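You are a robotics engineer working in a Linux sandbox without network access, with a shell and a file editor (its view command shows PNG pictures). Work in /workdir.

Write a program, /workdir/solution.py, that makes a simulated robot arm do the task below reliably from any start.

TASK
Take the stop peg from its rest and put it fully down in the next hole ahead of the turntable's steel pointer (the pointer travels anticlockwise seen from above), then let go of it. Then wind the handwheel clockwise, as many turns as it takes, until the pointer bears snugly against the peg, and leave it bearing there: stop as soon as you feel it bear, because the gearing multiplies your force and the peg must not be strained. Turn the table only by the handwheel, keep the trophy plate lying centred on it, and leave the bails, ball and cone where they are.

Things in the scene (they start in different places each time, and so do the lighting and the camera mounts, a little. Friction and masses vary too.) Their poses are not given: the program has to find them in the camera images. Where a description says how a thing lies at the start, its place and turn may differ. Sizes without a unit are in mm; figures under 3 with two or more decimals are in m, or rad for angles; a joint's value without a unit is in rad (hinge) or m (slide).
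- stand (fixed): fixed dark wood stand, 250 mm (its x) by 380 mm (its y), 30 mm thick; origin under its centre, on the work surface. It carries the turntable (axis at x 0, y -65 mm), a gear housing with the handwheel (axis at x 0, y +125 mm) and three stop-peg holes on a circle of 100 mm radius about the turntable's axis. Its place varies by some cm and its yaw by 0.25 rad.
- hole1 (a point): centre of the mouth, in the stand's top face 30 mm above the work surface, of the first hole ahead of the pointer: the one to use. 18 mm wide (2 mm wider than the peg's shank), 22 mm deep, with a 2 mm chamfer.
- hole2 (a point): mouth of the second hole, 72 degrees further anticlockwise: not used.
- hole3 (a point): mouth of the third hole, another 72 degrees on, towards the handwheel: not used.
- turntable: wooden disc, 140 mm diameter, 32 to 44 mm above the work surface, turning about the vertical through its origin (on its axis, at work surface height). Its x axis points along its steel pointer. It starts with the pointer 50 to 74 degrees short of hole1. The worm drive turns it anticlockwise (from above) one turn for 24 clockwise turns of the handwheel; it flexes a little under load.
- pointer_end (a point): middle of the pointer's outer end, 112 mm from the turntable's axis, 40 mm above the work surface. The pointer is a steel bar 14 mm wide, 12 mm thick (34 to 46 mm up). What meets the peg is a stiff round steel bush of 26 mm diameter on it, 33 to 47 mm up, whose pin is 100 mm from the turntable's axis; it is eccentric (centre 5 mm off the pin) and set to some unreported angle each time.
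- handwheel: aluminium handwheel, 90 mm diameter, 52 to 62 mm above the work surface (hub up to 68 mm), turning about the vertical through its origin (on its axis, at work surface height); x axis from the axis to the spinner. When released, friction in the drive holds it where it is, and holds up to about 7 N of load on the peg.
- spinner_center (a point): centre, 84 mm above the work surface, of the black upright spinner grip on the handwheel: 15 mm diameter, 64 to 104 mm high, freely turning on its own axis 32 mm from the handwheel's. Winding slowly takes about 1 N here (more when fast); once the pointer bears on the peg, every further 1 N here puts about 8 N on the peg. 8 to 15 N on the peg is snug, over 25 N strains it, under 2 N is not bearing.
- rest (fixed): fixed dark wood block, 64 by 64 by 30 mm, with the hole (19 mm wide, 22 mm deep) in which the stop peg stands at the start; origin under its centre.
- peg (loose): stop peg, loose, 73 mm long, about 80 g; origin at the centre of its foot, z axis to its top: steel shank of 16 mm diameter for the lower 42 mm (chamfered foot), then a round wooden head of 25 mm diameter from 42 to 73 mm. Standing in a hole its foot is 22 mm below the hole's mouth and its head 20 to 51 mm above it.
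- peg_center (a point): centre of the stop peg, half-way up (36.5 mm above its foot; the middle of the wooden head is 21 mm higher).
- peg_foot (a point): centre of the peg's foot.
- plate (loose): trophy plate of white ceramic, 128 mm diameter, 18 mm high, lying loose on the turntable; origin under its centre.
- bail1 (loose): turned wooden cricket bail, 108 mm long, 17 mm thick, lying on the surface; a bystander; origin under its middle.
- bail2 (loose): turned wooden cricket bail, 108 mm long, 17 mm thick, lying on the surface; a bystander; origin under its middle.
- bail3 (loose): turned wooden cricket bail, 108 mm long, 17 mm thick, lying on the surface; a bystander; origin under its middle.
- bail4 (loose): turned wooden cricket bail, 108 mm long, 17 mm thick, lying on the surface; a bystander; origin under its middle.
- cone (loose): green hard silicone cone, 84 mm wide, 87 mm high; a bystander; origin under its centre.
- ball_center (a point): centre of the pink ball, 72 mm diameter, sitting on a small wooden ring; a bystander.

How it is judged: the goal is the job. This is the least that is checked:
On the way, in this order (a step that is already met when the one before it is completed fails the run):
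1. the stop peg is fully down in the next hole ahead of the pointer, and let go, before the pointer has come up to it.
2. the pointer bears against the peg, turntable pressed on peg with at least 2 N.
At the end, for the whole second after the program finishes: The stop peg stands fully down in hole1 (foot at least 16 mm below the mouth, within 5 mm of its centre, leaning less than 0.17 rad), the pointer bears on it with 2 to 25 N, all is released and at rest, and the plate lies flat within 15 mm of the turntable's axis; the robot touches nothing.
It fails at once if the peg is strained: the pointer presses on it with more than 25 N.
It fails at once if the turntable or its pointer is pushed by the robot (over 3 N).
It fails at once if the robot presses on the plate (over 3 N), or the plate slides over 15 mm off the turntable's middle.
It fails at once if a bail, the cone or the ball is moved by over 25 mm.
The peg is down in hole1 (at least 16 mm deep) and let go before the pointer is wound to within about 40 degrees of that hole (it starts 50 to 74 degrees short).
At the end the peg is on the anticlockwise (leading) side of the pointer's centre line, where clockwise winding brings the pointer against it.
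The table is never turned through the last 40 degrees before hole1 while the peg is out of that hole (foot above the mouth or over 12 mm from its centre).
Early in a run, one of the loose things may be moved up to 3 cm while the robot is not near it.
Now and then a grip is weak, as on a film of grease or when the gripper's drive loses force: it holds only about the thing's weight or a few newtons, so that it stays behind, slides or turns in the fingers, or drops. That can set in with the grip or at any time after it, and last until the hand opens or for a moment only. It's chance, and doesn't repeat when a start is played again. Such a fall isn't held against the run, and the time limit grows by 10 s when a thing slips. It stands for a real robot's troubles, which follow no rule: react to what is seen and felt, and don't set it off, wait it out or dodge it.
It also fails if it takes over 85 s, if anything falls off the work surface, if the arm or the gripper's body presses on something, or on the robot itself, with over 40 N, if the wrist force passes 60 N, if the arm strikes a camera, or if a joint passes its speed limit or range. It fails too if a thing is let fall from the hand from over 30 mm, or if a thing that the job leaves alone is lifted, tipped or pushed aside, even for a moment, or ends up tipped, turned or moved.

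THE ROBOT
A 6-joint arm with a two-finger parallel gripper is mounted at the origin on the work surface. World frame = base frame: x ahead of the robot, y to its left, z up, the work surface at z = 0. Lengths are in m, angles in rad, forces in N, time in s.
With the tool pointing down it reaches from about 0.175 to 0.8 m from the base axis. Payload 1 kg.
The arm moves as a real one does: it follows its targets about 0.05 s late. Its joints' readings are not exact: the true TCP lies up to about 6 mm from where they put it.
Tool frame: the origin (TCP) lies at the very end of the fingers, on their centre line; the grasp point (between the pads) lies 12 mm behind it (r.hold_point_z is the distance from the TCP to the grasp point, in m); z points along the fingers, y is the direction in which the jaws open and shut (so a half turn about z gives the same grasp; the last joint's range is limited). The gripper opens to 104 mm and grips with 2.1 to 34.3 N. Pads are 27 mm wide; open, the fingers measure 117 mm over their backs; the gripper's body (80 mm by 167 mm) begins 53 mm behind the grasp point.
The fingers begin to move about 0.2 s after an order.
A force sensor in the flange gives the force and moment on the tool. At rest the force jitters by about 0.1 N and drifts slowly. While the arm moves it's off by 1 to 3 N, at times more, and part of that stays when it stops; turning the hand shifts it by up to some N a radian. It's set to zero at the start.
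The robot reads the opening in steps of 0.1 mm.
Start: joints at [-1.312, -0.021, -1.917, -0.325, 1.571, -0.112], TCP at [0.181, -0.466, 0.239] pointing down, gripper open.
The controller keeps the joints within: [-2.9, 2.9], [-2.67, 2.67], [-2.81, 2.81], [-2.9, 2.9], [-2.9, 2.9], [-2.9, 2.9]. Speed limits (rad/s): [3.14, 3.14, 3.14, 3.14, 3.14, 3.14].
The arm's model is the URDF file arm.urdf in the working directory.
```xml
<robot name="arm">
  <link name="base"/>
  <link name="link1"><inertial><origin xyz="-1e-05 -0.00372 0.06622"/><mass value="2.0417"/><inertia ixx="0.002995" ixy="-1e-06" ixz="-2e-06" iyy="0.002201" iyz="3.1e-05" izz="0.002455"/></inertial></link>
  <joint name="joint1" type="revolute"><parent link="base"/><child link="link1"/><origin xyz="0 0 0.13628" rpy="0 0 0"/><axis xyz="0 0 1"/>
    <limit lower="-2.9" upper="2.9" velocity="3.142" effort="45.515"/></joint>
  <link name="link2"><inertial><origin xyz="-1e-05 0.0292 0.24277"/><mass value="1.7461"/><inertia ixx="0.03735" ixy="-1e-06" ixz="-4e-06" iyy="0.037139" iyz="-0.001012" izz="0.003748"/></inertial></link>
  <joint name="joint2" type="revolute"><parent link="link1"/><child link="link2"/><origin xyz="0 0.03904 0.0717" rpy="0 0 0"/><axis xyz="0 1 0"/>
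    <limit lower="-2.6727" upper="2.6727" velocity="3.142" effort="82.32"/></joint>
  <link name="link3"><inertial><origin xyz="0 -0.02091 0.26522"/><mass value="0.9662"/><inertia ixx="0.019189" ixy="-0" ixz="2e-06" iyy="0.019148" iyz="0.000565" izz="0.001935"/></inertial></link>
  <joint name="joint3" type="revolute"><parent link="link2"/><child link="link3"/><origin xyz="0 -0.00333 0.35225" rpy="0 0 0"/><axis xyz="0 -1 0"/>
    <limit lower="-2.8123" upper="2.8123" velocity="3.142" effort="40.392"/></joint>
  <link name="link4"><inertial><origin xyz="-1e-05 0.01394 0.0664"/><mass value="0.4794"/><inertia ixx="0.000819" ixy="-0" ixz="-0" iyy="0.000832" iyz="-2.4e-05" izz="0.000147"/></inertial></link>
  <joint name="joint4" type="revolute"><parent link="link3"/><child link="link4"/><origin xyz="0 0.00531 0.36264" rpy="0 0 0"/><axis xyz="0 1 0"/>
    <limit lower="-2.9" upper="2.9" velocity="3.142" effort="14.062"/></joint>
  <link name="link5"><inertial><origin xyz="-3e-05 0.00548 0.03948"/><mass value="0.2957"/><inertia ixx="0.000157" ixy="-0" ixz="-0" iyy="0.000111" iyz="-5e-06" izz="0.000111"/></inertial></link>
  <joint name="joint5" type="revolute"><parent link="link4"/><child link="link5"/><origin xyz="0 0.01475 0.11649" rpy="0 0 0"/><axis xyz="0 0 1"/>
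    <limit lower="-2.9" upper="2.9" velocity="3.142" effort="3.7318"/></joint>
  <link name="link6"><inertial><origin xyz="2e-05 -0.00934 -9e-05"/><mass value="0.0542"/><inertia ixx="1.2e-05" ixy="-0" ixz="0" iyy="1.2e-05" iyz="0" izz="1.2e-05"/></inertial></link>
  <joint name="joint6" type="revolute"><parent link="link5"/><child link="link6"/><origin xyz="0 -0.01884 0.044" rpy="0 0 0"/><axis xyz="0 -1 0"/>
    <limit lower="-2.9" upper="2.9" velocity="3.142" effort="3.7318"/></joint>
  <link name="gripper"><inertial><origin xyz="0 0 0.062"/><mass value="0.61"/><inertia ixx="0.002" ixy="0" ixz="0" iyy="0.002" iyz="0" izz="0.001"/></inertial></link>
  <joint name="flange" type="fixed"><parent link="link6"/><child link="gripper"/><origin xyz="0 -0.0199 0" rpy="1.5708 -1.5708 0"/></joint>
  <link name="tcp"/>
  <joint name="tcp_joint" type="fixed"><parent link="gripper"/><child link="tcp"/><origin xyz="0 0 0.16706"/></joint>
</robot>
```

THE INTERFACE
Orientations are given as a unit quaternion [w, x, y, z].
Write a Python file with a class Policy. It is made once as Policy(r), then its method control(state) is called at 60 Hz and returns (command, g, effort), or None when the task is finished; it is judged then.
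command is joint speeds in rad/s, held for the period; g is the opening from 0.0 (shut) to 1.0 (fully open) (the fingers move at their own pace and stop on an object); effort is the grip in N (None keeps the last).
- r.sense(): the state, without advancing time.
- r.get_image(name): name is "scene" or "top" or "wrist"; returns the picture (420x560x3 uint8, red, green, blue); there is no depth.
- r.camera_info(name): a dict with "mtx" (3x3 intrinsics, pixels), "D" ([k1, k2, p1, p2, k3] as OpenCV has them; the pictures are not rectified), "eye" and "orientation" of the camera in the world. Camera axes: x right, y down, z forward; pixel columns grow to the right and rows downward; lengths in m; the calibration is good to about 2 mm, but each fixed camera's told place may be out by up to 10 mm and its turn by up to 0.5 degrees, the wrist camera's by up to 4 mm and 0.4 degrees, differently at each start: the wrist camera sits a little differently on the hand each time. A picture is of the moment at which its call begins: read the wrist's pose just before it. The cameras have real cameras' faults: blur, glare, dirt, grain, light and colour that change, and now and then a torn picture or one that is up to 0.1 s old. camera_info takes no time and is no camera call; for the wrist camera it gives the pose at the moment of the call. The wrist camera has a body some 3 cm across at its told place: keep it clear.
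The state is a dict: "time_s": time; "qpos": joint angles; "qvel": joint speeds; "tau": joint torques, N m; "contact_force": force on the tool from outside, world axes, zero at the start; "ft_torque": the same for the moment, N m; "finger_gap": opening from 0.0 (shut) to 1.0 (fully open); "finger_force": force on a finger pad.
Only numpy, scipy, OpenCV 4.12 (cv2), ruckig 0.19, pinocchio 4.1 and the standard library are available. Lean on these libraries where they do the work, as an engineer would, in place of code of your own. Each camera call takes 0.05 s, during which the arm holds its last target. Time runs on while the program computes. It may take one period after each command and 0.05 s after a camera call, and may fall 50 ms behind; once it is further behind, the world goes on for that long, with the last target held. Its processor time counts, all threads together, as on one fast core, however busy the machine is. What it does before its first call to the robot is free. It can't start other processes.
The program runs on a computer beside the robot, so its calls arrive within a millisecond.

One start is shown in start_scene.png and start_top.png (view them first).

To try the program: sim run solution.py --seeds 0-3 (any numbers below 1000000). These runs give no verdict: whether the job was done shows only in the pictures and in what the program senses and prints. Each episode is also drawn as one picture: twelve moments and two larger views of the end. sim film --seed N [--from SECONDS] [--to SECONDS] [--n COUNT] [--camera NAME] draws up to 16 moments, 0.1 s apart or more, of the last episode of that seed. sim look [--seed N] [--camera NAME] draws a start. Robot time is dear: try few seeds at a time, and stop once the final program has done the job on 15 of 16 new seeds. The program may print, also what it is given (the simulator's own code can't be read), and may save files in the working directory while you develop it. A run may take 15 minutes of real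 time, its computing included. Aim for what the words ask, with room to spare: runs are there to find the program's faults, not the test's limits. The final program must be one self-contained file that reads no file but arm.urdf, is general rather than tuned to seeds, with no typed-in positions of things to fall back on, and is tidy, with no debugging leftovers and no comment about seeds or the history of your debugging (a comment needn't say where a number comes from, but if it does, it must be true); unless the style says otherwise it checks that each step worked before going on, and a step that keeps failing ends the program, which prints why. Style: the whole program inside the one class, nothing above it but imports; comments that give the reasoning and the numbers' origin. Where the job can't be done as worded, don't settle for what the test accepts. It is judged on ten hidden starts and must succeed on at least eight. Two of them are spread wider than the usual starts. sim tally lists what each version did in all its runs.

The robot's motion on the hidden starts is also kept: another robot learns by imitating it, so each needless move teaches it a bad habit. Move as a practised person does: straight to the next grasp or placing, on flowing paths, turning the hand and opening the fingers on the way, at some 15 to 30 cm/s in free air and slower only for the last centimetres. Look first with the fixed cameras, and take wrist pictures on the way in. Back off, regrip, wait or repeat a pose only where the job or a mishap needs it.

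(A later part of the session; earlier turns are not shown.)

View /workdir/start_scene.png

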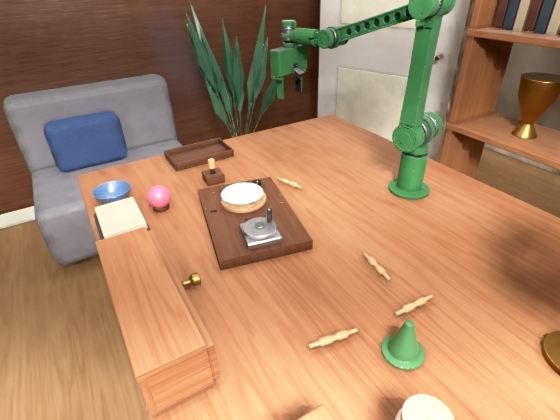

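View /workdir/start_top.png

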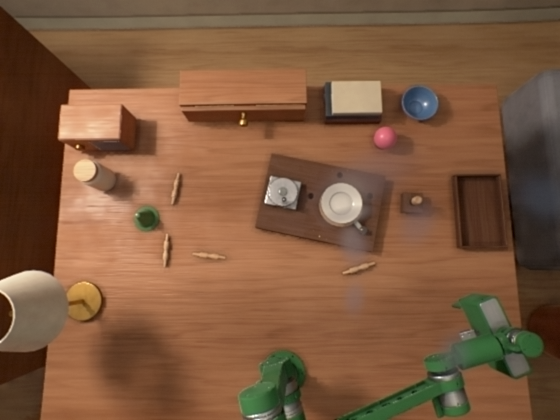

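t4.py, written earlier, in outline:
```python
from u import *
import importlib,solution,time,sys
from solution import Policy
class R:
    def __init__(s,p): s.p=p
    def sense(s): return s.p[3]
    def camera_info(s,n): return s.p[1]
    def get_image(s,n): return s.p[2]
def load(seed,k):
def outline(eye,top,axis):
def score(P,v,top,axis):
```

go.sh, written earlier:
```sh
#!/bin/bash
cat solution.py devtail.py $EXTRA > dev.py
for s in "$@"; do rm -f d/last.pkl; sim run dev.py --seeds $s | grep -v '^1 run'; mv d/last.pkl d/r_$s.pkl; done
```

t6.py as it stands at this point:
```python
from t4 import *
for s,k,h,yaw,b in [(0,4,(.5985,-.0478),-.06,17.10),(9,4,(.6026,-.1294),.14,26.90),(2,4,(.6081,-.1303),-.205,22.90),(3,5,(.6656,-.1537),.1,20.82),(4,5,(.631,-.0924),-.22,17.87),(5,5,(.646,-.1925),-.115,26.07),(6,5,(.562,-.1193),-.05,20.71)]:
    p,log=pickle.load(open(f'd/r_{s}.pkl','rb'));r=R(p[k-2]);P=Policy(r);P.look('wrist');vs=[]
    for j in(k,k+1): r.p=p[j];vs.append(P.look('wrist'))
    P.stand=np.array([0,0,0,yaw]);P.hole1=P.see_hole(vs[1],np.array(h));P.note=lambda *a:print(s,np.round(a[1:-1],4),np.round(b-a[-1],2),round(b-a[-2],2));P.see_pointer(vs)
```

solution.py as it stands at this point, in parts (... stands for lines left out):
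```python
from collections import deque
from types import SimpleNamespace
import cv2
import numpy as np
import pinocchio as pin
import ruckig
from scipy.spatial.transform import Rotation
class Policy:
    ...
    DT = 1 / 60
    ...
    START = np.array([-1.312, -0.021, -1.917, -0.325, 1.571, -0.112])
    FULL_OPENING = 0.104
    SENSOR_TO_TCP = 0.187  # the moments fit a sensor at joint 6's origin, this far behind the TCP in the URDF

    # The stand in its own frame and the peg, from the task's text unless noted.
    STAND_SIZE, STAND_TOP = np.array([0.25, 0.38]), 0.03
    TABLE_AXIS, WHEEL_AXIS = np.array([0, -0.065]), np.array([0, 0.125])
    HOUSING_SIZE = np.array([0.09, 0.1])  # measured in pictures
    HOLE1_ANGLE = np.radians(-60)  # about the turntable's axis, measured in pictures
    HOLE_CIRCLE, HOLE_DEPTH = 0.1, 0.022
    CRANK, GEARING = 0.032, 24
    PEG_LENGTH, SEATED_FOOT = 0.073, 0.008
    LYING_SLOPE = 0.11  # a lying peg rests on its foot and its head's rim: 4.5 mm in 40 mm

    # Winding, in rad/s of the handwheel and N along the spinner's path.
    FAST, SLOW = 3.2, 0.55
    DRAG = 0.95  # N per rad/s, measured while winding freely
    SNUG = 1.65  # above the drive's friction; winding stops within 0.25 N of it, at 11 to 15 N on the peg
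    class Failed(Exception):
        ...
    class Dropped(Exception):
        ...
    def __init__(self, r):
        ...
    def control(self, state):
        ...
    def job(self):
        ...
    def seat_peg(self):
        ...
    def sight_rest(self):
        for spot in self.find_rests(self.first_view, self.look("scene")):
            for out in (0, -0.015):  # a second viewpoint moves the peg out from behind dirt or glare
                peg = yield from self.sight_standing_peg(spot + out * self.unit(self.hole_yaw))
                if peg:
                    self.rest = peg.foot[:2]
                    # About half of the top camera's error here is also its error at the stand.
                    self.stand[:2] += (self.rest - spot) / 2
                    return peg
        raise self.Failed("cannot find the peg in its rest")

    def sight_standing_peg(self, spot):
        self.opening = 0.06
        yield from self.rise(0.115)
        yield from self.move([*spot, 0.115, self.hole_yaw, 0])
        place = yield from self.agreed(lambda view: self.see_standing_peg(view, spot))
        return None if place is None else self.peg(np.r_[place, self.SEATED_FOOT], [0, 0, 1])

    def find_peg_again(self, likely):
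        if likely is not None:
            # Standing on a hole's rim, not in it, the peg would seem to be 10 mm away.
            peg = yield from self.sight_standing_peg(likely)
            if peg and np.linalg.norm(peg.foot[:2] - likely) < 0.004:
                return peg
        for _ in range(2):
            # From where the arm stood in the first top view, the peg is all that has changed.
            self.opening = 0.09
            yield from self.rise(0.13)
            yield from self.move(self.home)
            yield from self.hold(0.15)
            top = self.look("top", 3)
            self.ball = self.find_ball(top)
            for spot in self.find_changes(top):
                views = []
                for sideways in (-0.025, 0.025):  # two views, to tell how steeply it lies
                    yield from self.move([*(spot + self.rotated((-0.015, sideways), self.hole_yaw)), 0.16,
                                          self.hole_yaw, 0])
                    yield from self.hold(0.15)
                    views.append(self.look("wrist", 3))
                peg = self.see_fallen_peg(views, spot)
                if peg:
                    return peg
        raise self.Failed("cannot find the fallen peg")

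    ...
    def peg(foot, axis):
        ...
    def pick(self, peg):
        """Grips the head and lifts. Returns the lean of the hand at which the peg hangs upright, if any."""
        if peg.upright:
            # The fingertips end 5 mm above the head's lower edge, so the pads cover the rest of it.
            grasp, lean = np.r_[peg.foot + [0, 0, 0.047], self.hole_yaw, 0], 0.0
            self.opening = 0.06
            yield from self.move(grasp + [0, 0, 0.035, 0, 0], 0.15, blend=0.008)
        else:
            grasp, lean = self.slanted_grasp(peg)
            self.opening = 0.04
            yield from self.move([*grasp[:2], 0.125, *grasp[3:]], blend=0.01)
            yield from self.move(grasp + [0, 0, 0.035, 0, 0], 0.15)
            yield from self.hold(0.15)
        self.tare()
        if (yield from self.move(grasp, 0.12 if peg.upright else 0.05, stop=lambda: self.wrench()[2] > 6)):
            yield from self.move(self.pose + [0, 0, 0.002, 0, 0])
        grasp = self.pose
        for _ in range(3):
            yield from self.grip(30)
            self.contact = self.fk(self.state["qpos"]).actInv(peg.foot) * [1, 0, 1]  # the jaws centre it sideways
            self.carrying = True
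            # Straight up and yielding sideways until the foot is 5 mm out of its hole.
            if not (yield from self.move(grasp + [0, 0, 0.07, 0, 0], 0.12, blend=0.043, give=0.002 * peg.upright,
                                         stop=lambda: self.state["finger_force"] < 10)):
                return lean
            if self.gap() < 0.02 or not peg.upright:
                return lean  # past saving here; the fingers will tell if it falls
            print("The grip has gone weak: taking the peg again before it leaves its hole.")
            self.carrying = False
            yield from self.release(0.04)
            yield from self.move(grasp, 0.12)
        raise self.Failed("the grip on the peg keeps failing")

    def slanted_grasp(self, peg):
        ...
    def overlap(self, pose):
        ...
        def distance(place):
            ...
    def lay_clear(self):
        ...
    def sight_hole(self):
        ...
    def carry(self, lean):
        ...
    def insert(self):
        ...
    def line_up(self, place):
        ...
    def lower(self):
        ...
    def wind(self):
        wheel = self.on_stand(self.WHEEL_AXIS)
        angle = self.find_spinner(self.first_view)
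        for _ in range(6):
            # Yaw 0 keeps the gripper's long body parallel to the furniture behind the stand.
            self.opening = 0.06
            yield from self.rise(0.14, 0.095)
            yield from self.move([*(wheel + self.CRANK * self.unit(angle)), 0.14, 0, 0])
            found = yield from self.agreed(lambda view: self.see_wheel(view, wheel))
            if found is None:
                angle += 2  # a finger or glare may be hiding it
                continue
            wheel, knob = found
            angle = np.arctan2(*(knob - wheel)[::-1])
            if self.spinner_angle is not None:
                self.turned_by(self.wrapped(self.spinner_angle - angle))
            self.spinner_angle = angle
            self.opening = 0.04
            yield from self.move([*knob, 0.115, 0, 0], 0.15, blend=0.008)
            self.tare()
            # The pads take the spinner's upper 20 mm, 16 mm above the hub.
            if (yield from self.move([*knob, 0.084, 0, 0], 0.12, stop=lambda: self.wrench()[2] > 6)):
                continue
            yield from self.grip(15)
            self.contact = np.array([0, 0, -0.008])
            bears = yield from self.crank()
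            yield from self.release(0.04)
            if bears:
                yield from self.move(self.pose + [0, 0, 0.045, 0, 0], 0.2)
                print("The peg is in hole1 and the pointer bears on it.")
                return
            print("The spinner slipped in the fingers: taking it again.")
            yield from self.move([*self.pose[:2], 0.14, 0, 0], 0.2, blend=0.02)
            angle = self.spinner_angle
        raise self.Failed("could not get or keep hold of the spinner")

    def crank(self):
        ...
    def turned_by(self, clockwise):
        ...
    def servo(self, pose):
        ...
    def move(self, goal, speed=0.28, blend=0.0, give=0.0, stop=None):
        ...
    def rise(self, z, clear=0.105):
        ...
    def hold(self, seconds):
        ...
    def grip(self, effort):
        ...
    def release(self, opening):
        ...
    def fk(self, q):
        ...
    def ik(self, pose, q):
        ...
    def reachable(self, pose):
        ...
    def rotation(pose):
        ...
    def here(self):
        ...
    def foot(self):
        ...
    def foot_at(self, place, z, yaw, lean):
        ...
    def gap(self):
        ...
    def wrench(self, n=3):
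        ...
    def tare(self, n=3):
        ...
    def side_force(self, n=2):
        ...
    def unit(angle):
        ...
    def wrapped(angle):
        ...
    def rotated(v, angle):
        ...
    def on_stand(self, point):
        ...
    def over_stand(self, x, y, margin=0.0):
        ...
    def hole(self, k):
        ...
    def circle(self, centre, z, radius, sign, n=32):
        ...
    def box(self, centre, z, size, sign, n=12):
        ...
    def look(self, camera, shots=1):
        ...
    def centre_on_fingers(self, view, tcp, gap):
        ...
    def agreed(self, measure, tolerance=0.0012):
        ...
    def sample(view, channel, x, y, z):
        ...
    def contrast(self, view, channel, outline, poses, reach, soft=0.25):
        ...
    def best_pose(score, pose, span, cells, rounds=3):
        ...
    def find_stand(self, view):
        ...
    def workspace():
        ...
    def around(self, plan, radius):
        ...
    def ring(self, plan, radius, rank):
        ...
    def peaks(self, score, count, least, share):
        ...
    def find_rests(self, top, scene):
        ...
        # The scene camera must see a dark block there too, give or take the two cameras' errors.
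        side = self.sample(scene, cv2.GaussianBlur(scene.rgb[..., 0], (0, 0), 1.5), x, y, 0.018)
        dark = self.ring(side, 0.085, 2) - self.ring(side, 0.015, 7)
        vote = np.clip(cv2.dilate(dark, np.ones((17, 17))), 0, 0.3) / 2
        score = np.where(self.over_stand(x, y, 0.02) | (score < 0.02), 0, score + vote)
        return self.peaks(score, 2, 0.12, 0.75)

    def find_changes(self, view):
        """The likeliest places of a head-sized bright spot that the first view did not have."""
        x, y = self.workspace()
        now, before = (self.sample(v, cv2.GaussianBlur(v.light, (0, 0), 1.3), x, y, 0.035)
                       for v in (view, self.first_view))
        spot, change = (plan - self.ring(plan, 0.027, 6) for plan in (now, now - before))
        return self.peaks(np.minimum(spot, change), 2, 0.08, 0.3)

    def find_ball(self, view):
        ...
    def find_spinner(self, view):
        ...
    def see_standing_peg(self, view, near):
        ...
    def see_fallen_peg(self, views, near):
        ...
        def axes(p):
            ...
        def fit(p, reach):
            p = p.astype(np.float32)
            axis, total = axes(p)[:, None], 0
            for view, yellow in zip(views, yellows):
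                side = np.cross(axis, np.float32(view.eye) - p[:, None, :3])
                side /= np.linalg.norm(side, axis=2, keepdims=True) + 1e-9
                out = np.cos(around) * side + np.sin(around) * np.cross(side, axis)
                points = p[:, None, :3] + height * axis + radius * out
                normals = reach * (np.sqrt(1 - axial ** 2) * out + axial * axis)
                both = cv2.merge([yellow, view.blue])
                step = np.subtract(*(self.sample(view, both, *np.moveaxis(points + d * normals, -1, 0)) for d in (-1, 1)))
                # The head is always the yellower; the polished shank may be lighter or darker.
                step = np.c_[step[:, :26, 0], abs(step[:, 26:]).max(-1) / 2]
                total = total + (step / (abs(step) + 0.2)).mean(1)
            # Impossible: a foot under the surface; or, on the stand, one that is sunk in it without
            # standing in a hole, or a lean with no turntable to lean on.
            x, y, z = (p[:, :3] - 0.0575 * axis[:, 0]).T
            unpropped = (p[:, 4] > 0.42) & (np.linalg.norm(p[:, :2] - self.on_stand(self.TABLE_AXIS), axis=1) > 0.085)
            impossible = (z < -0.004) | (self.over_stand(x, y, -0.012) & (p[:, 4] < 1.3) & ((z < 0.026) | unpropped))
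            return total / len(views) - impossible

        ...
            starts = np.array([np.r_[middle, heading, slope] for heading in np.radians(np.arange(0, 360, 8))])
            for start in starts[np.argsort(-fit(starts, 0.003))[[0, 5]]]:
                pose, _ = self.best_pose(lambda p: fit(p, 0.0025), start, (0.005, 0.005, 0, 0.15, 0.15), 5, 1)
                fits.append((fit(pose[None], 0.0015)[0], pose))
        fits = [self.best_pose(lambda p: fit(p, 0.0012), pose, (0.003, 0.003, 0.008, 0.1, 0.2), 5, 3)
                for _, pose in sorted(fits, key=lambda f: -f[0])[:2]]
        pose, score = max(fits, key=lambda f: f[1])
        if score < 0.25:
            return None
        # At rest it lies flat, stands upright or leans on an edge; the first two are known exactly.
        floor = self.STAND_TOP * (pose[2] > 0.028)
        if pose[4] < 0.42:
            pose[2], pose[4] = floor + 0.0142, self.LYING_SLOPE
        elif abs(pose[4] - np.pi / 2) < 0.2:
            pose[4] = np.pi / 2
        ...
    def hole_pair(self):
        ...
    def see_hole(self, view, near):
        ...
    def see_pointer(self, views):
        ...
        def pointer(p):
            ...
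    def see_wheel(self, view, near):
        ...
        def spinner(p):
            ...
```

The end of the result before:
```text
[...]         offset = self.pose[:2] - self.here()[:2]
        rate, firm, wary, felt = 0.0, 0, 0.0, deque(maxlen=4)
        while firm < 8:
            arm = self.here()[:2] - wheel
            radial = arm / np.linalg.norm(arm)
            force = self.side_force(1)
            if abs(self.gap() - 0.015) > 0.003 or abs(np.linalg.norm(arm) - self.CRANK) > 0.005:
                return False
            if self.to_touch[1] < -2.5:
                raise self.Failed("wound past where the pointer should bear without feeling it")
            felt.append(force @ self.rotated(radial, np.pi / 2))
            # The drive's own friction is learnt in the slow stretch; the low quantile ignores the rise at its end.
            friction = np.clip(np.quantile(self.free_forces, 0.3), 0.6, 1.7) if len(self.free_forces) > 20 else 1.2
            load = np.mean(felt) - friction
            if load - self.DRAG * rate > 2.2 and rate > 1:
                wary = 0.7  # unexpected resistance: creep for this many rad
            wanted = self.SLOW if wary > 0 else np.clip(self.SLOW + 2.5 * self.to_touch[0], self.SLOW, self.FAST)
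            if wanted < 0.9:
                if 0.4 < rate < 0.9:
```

```bash
cd /workdir; python - <<'E'
for f in ('solution.py','src_with_notes.py'):
    s=open(f).read()
    def rep(a,b):
        global s
        assert s.count(a)==1,a
        s=s.replace(a,b)
    rep('''            self.ball = self.find_ball(top)
''','''            self.ball = self.find_ball(top)
            if any(np.linalg.norm(spot - self.rest) < 0.03 for spot in self.find_rests(top, self.look("scene"))):
                peg = yield from self.sight_standing_peg(self.rest)  # still in its rest, it is no change
                if peg:
                    return peg
''')
    rep("        if score < 0.25:\n            return None","        if score < 0.36:\n            return None")
    rep("HOLE_CIRCLE, HOLE_DEPTH = 0.1, 0.022","HOLE_CIRCLE = 0.1")
    rep("""                step = np.subtract(*(self.sample(view, both, *np.moveaxis(points + d * normals, -1, 0)) for d in (-1, 1)))
""","""                inside, outside = (self.sample(view, both, *np.moveaxis(points + d * normals, -1, 0)) for d in (-1, 1))
                step = inside - outside
""")
    rep("""            # Yaw 0 keeps the gripper's long body parallel to the furniture behind the stand.
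            self.opening = 0.06
            yield from self.rise(0.14, 0.095)
""","""            self.opening = 0.06
            yield from self.rise(0.14, 0.095)
            # Yaw 0 keeps the gripper's long body parallel to the furniture behind the stand.
""")
    open(f,'w').write(s)
E
sed -i 's/cat solution.py/cat src_with_notes.py/' go.sh
cat > x.py <<'E'
class Policy(Policy):
    t0=None
    def control(s,st):
        o=super().control(dict(st,finger_force=30.));t=st['time_s']
        if s.carrying and s.t0 is None: s.t0=t
        if o and s.t0 and t-s.t0<.2: o=(o[0],.27,o[2])
        return o
    def find_peg_again(s,likely):
        print('likely',likely);return (yield from super().find_peg_again(None))
E
EXTRA=x.py ./go.sh 19; sed -n '400,$p' solution.py | grep -n 'note\|trace'; python -c "
from t4 import *
for s,k in((12,8),(13,8),(7,8)):
    p,log=pickle.load(open(f'd/r_{s}.pkl','rb'));r=R(p[k]);P=Policy(r);t=P.look('top');P.stand=P.find_stand(t);r.p=p[3];print('empty rest ->',P.find_rests(t,P.look('scene')))"
```

```text
seed 19: ran (26.18 s)
  peaks (forces smoothed over 0.04 s; joint_speed as a share of its limit): {'wrist_N': 13.04, 'joint_speed': 0.2}
  printed:
    0.15 #2 stand [ 0.4993 -0.0057  0.      0.02  ] 0.7082
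    0.20 #3 peak [ 0.468 -0.359] 0.5296
    1.83 #4 peg [ 0.4628 -0.3677  0.008   0.    ] 0.5597
    1.90 #5 peg [ 0.4631 -0.3674  0.008   0.    ] 0.5633
    The peg slipped out of the fingers.
    likely [ 0.4631 -0.3674]
    5.62 #8 ball 0.747 -0.326
    5.67 #9 peak [ 0.468 -0.359] 0.5295
    7.28 #10 peg [ 0.4625 -0.3674  0.008   0.    ] 0.5074
    7.35 #11 peg [ 0.4625 -0.3674  0.008   0.    ] 0.5323
    10.22 #12 hole [ 0.5464 -0.161 ] [-0.0035 -0.0005] 0.6519
    10.28 #13 hole [ 0.5464 -0.161 ] [-0.0035 -0.0005] 0.6575
    11.92 #13 down True True [ 0.5471 -0.1623  0.008 ] [ 0.0007 -0.0013]
    13.98 #14 wheel [ 0.4914  0.1155 -0.003  -0.01  ] 0.5759 [0.4742 0.0875] 0.5983 0.0329
    14.05 #15 wheel [ 0.4914  0.1151 -0.0022 -0.005 ] 0.5789 [0.4744 0.0874] 0.593 0.0325
    24.02 #15 bears [-1.0186 -0.7058] 1.0081 1.5127
    The peg is in hole1 and the pointer bears on it.
seed 19 drawn, picture: /workdir/pics/film_51_19.png
empty rest -> [array([ 0.534, -0.335])]
empty rest -> [array([ 0.471, -0.347])]
empty rest -> [array([ 0.528, -0.452])]
```

```bash
cd /workdir; python - <<'E'
for f in ('solution.py','src_with_notes.py'):
    s=open(f).read()
    def rep(a,b):
        global s
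        assert s.count(a)==1,a
        s=s.replace(a,b)
    rep('''            if any(np.linalg.norm(spot - self.rest) < 0.03 for spot in self.find_rests(top, self.look("scene"))):
                peg = yield from self.sight_standing_peg(self.rest)  # still in its rest, it is no change
''','''            if self.head_in_rest(top) > 0.6 * self.head_in_rest(self.first_view):
                peg = yield from self.sight_standing_peg(self.rest)  # it never left, so it shows as no change
''')
    rep('''                    self.rest = peg.foot[:2]
''','''                    self.rest = spot
''')
    rep("(self.rest - spot) / 2","(peg.foot[:2] - spot) / 2")
    rep('''    def find_changes(''','''    def head_in_rest(self, view):
        """How much brighter than the rest's top face the picture is where the head would be."""
        def brightness(radius, z):
            x, y = (self.rest + radius * self.unit(np.arange(12) * np.pi / 6)).T[:, :, None]
            return np.median(self.sample(view, view.light, x, y, z))

        return brightness(0.004, 0.078) - brightness(0.024, self.STAND_TOP)

    def find_changes(''')
    open(f,'w').write(s)
E
python -c "
from t4 import *
for s,k in((12,8),(13,8),(7,8),(19,8)):
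    p,log=pickle.load(open(f'd/r_{s}.pkl','rb'));r=R(p[1]);P=Policy(r);a=P.look('top');P.stand=P.find_stand(a);r.p=p[3];P.rest=P.find_rests(a,P.look('scene'))[0];r.p=p[k];print(s,P.head_in_rest(a),P.head_in_rest(P.look('top')))"
sim run solution.py --seeds 1000-1007
```

```text
12 0.6142535 -0.0095124245
13 0.53414154 0.021994114
7 0.86534834 0.024346352
19 0.82271624 0.8315897
seed 1000: ran (22.82 s, 0.1 s of it while the program computed)
  peaks (forces smoothed over 0.04 s; joint_speed as a share of its limit): {'wrist_N': 11.23, 'joint_speed': 0.21}
  printed:
    The peg is in hole1 and the pointer bears on it.
seed 1001: ran (22.4 s, 0.1 s of it while the program computed)
  peaks (forces smoothed over 0.04 s; joint_speed as a share of its limit): {'wrist_N': 14.63, 'joint_speed': 0.23}
  printed:
    The peg is in hole1 and the pointer bears on it.
seed 1002: ran (21.26 s, 0.07 s of it while the program computed)
  peaks (forces smoothed over 0.04 s; joint_speed as a share of its limit): {'wrist_N': 9.54, 'joint_speed': 0.19}
  printed:
    The peg is in hole1 and the pointer bears on it.
seed 1003: ran (20.87 s)
  peaks (forces smoothed over 0.04 s; joint_speed as a share of its limit): {'wrist_N': 9.41, 'joint_speed': 0.2}
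  printed:
    The peg is in hole1 and the pointer bears on it.
seed 1004: ran (25.47 s)
  peaks (forces smoothed over 0.04 s; joint_speed as a share of its limit): {'wrist_N': 9.26, 'joint_speed': 0.24}
  printed:
    The peg is in hole1 and the pointer bears on it.
seed 1005: ran (21.33 s)
  peaks (forces smoothed over 0.04 s; joint_speed as a share of its limit): {'wrist_N': 11.11, 'joint_speed': 0.22}
  printed:
    The peg is in hole1 and the pointer bears on it.
seed 1006: ran (21.87 s, 0.09 s of it while the program computed)
  peaks (forces smoothed over 0.04 s; joint_speed as a share of its limit): {'wrist_N': 10.72, 'joint_speed': 0.26}
  printed:
    The peg is in hole1 and the pointer bears on it.
seed 1007: ran (23.5 s)
  peaks (forces smoothed over 0.04 s; joint_speed as a share of its limit): {'wrist_N': 11.4, 'joint_speed': 0.2}
  printed:
    The peg is in hole1 and the pointer bears on it.
seed 1000 drawn, picture: /workdir/pics/film_59_1000.png
seed 1001 drawn, picture: /workdir/pics/film_59_1001.png
seed 1002 drawn, picture: /workdir/pics/film_59_1002.png
seed 1003 drawn, picture: /workdir/pics/film_59_1003.png
seed 1004 drawn, picture: /workdir/pics/film_59_1004.png
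seed 1005 drawn, picture: /workdir/pics/film_59_1005.png
seed 1006 drawn, picture: /workdir/pics/film_59_1006.png
seed 1007 drawn, picture: /workdir/pics/film_59_1007.png
8 run
```

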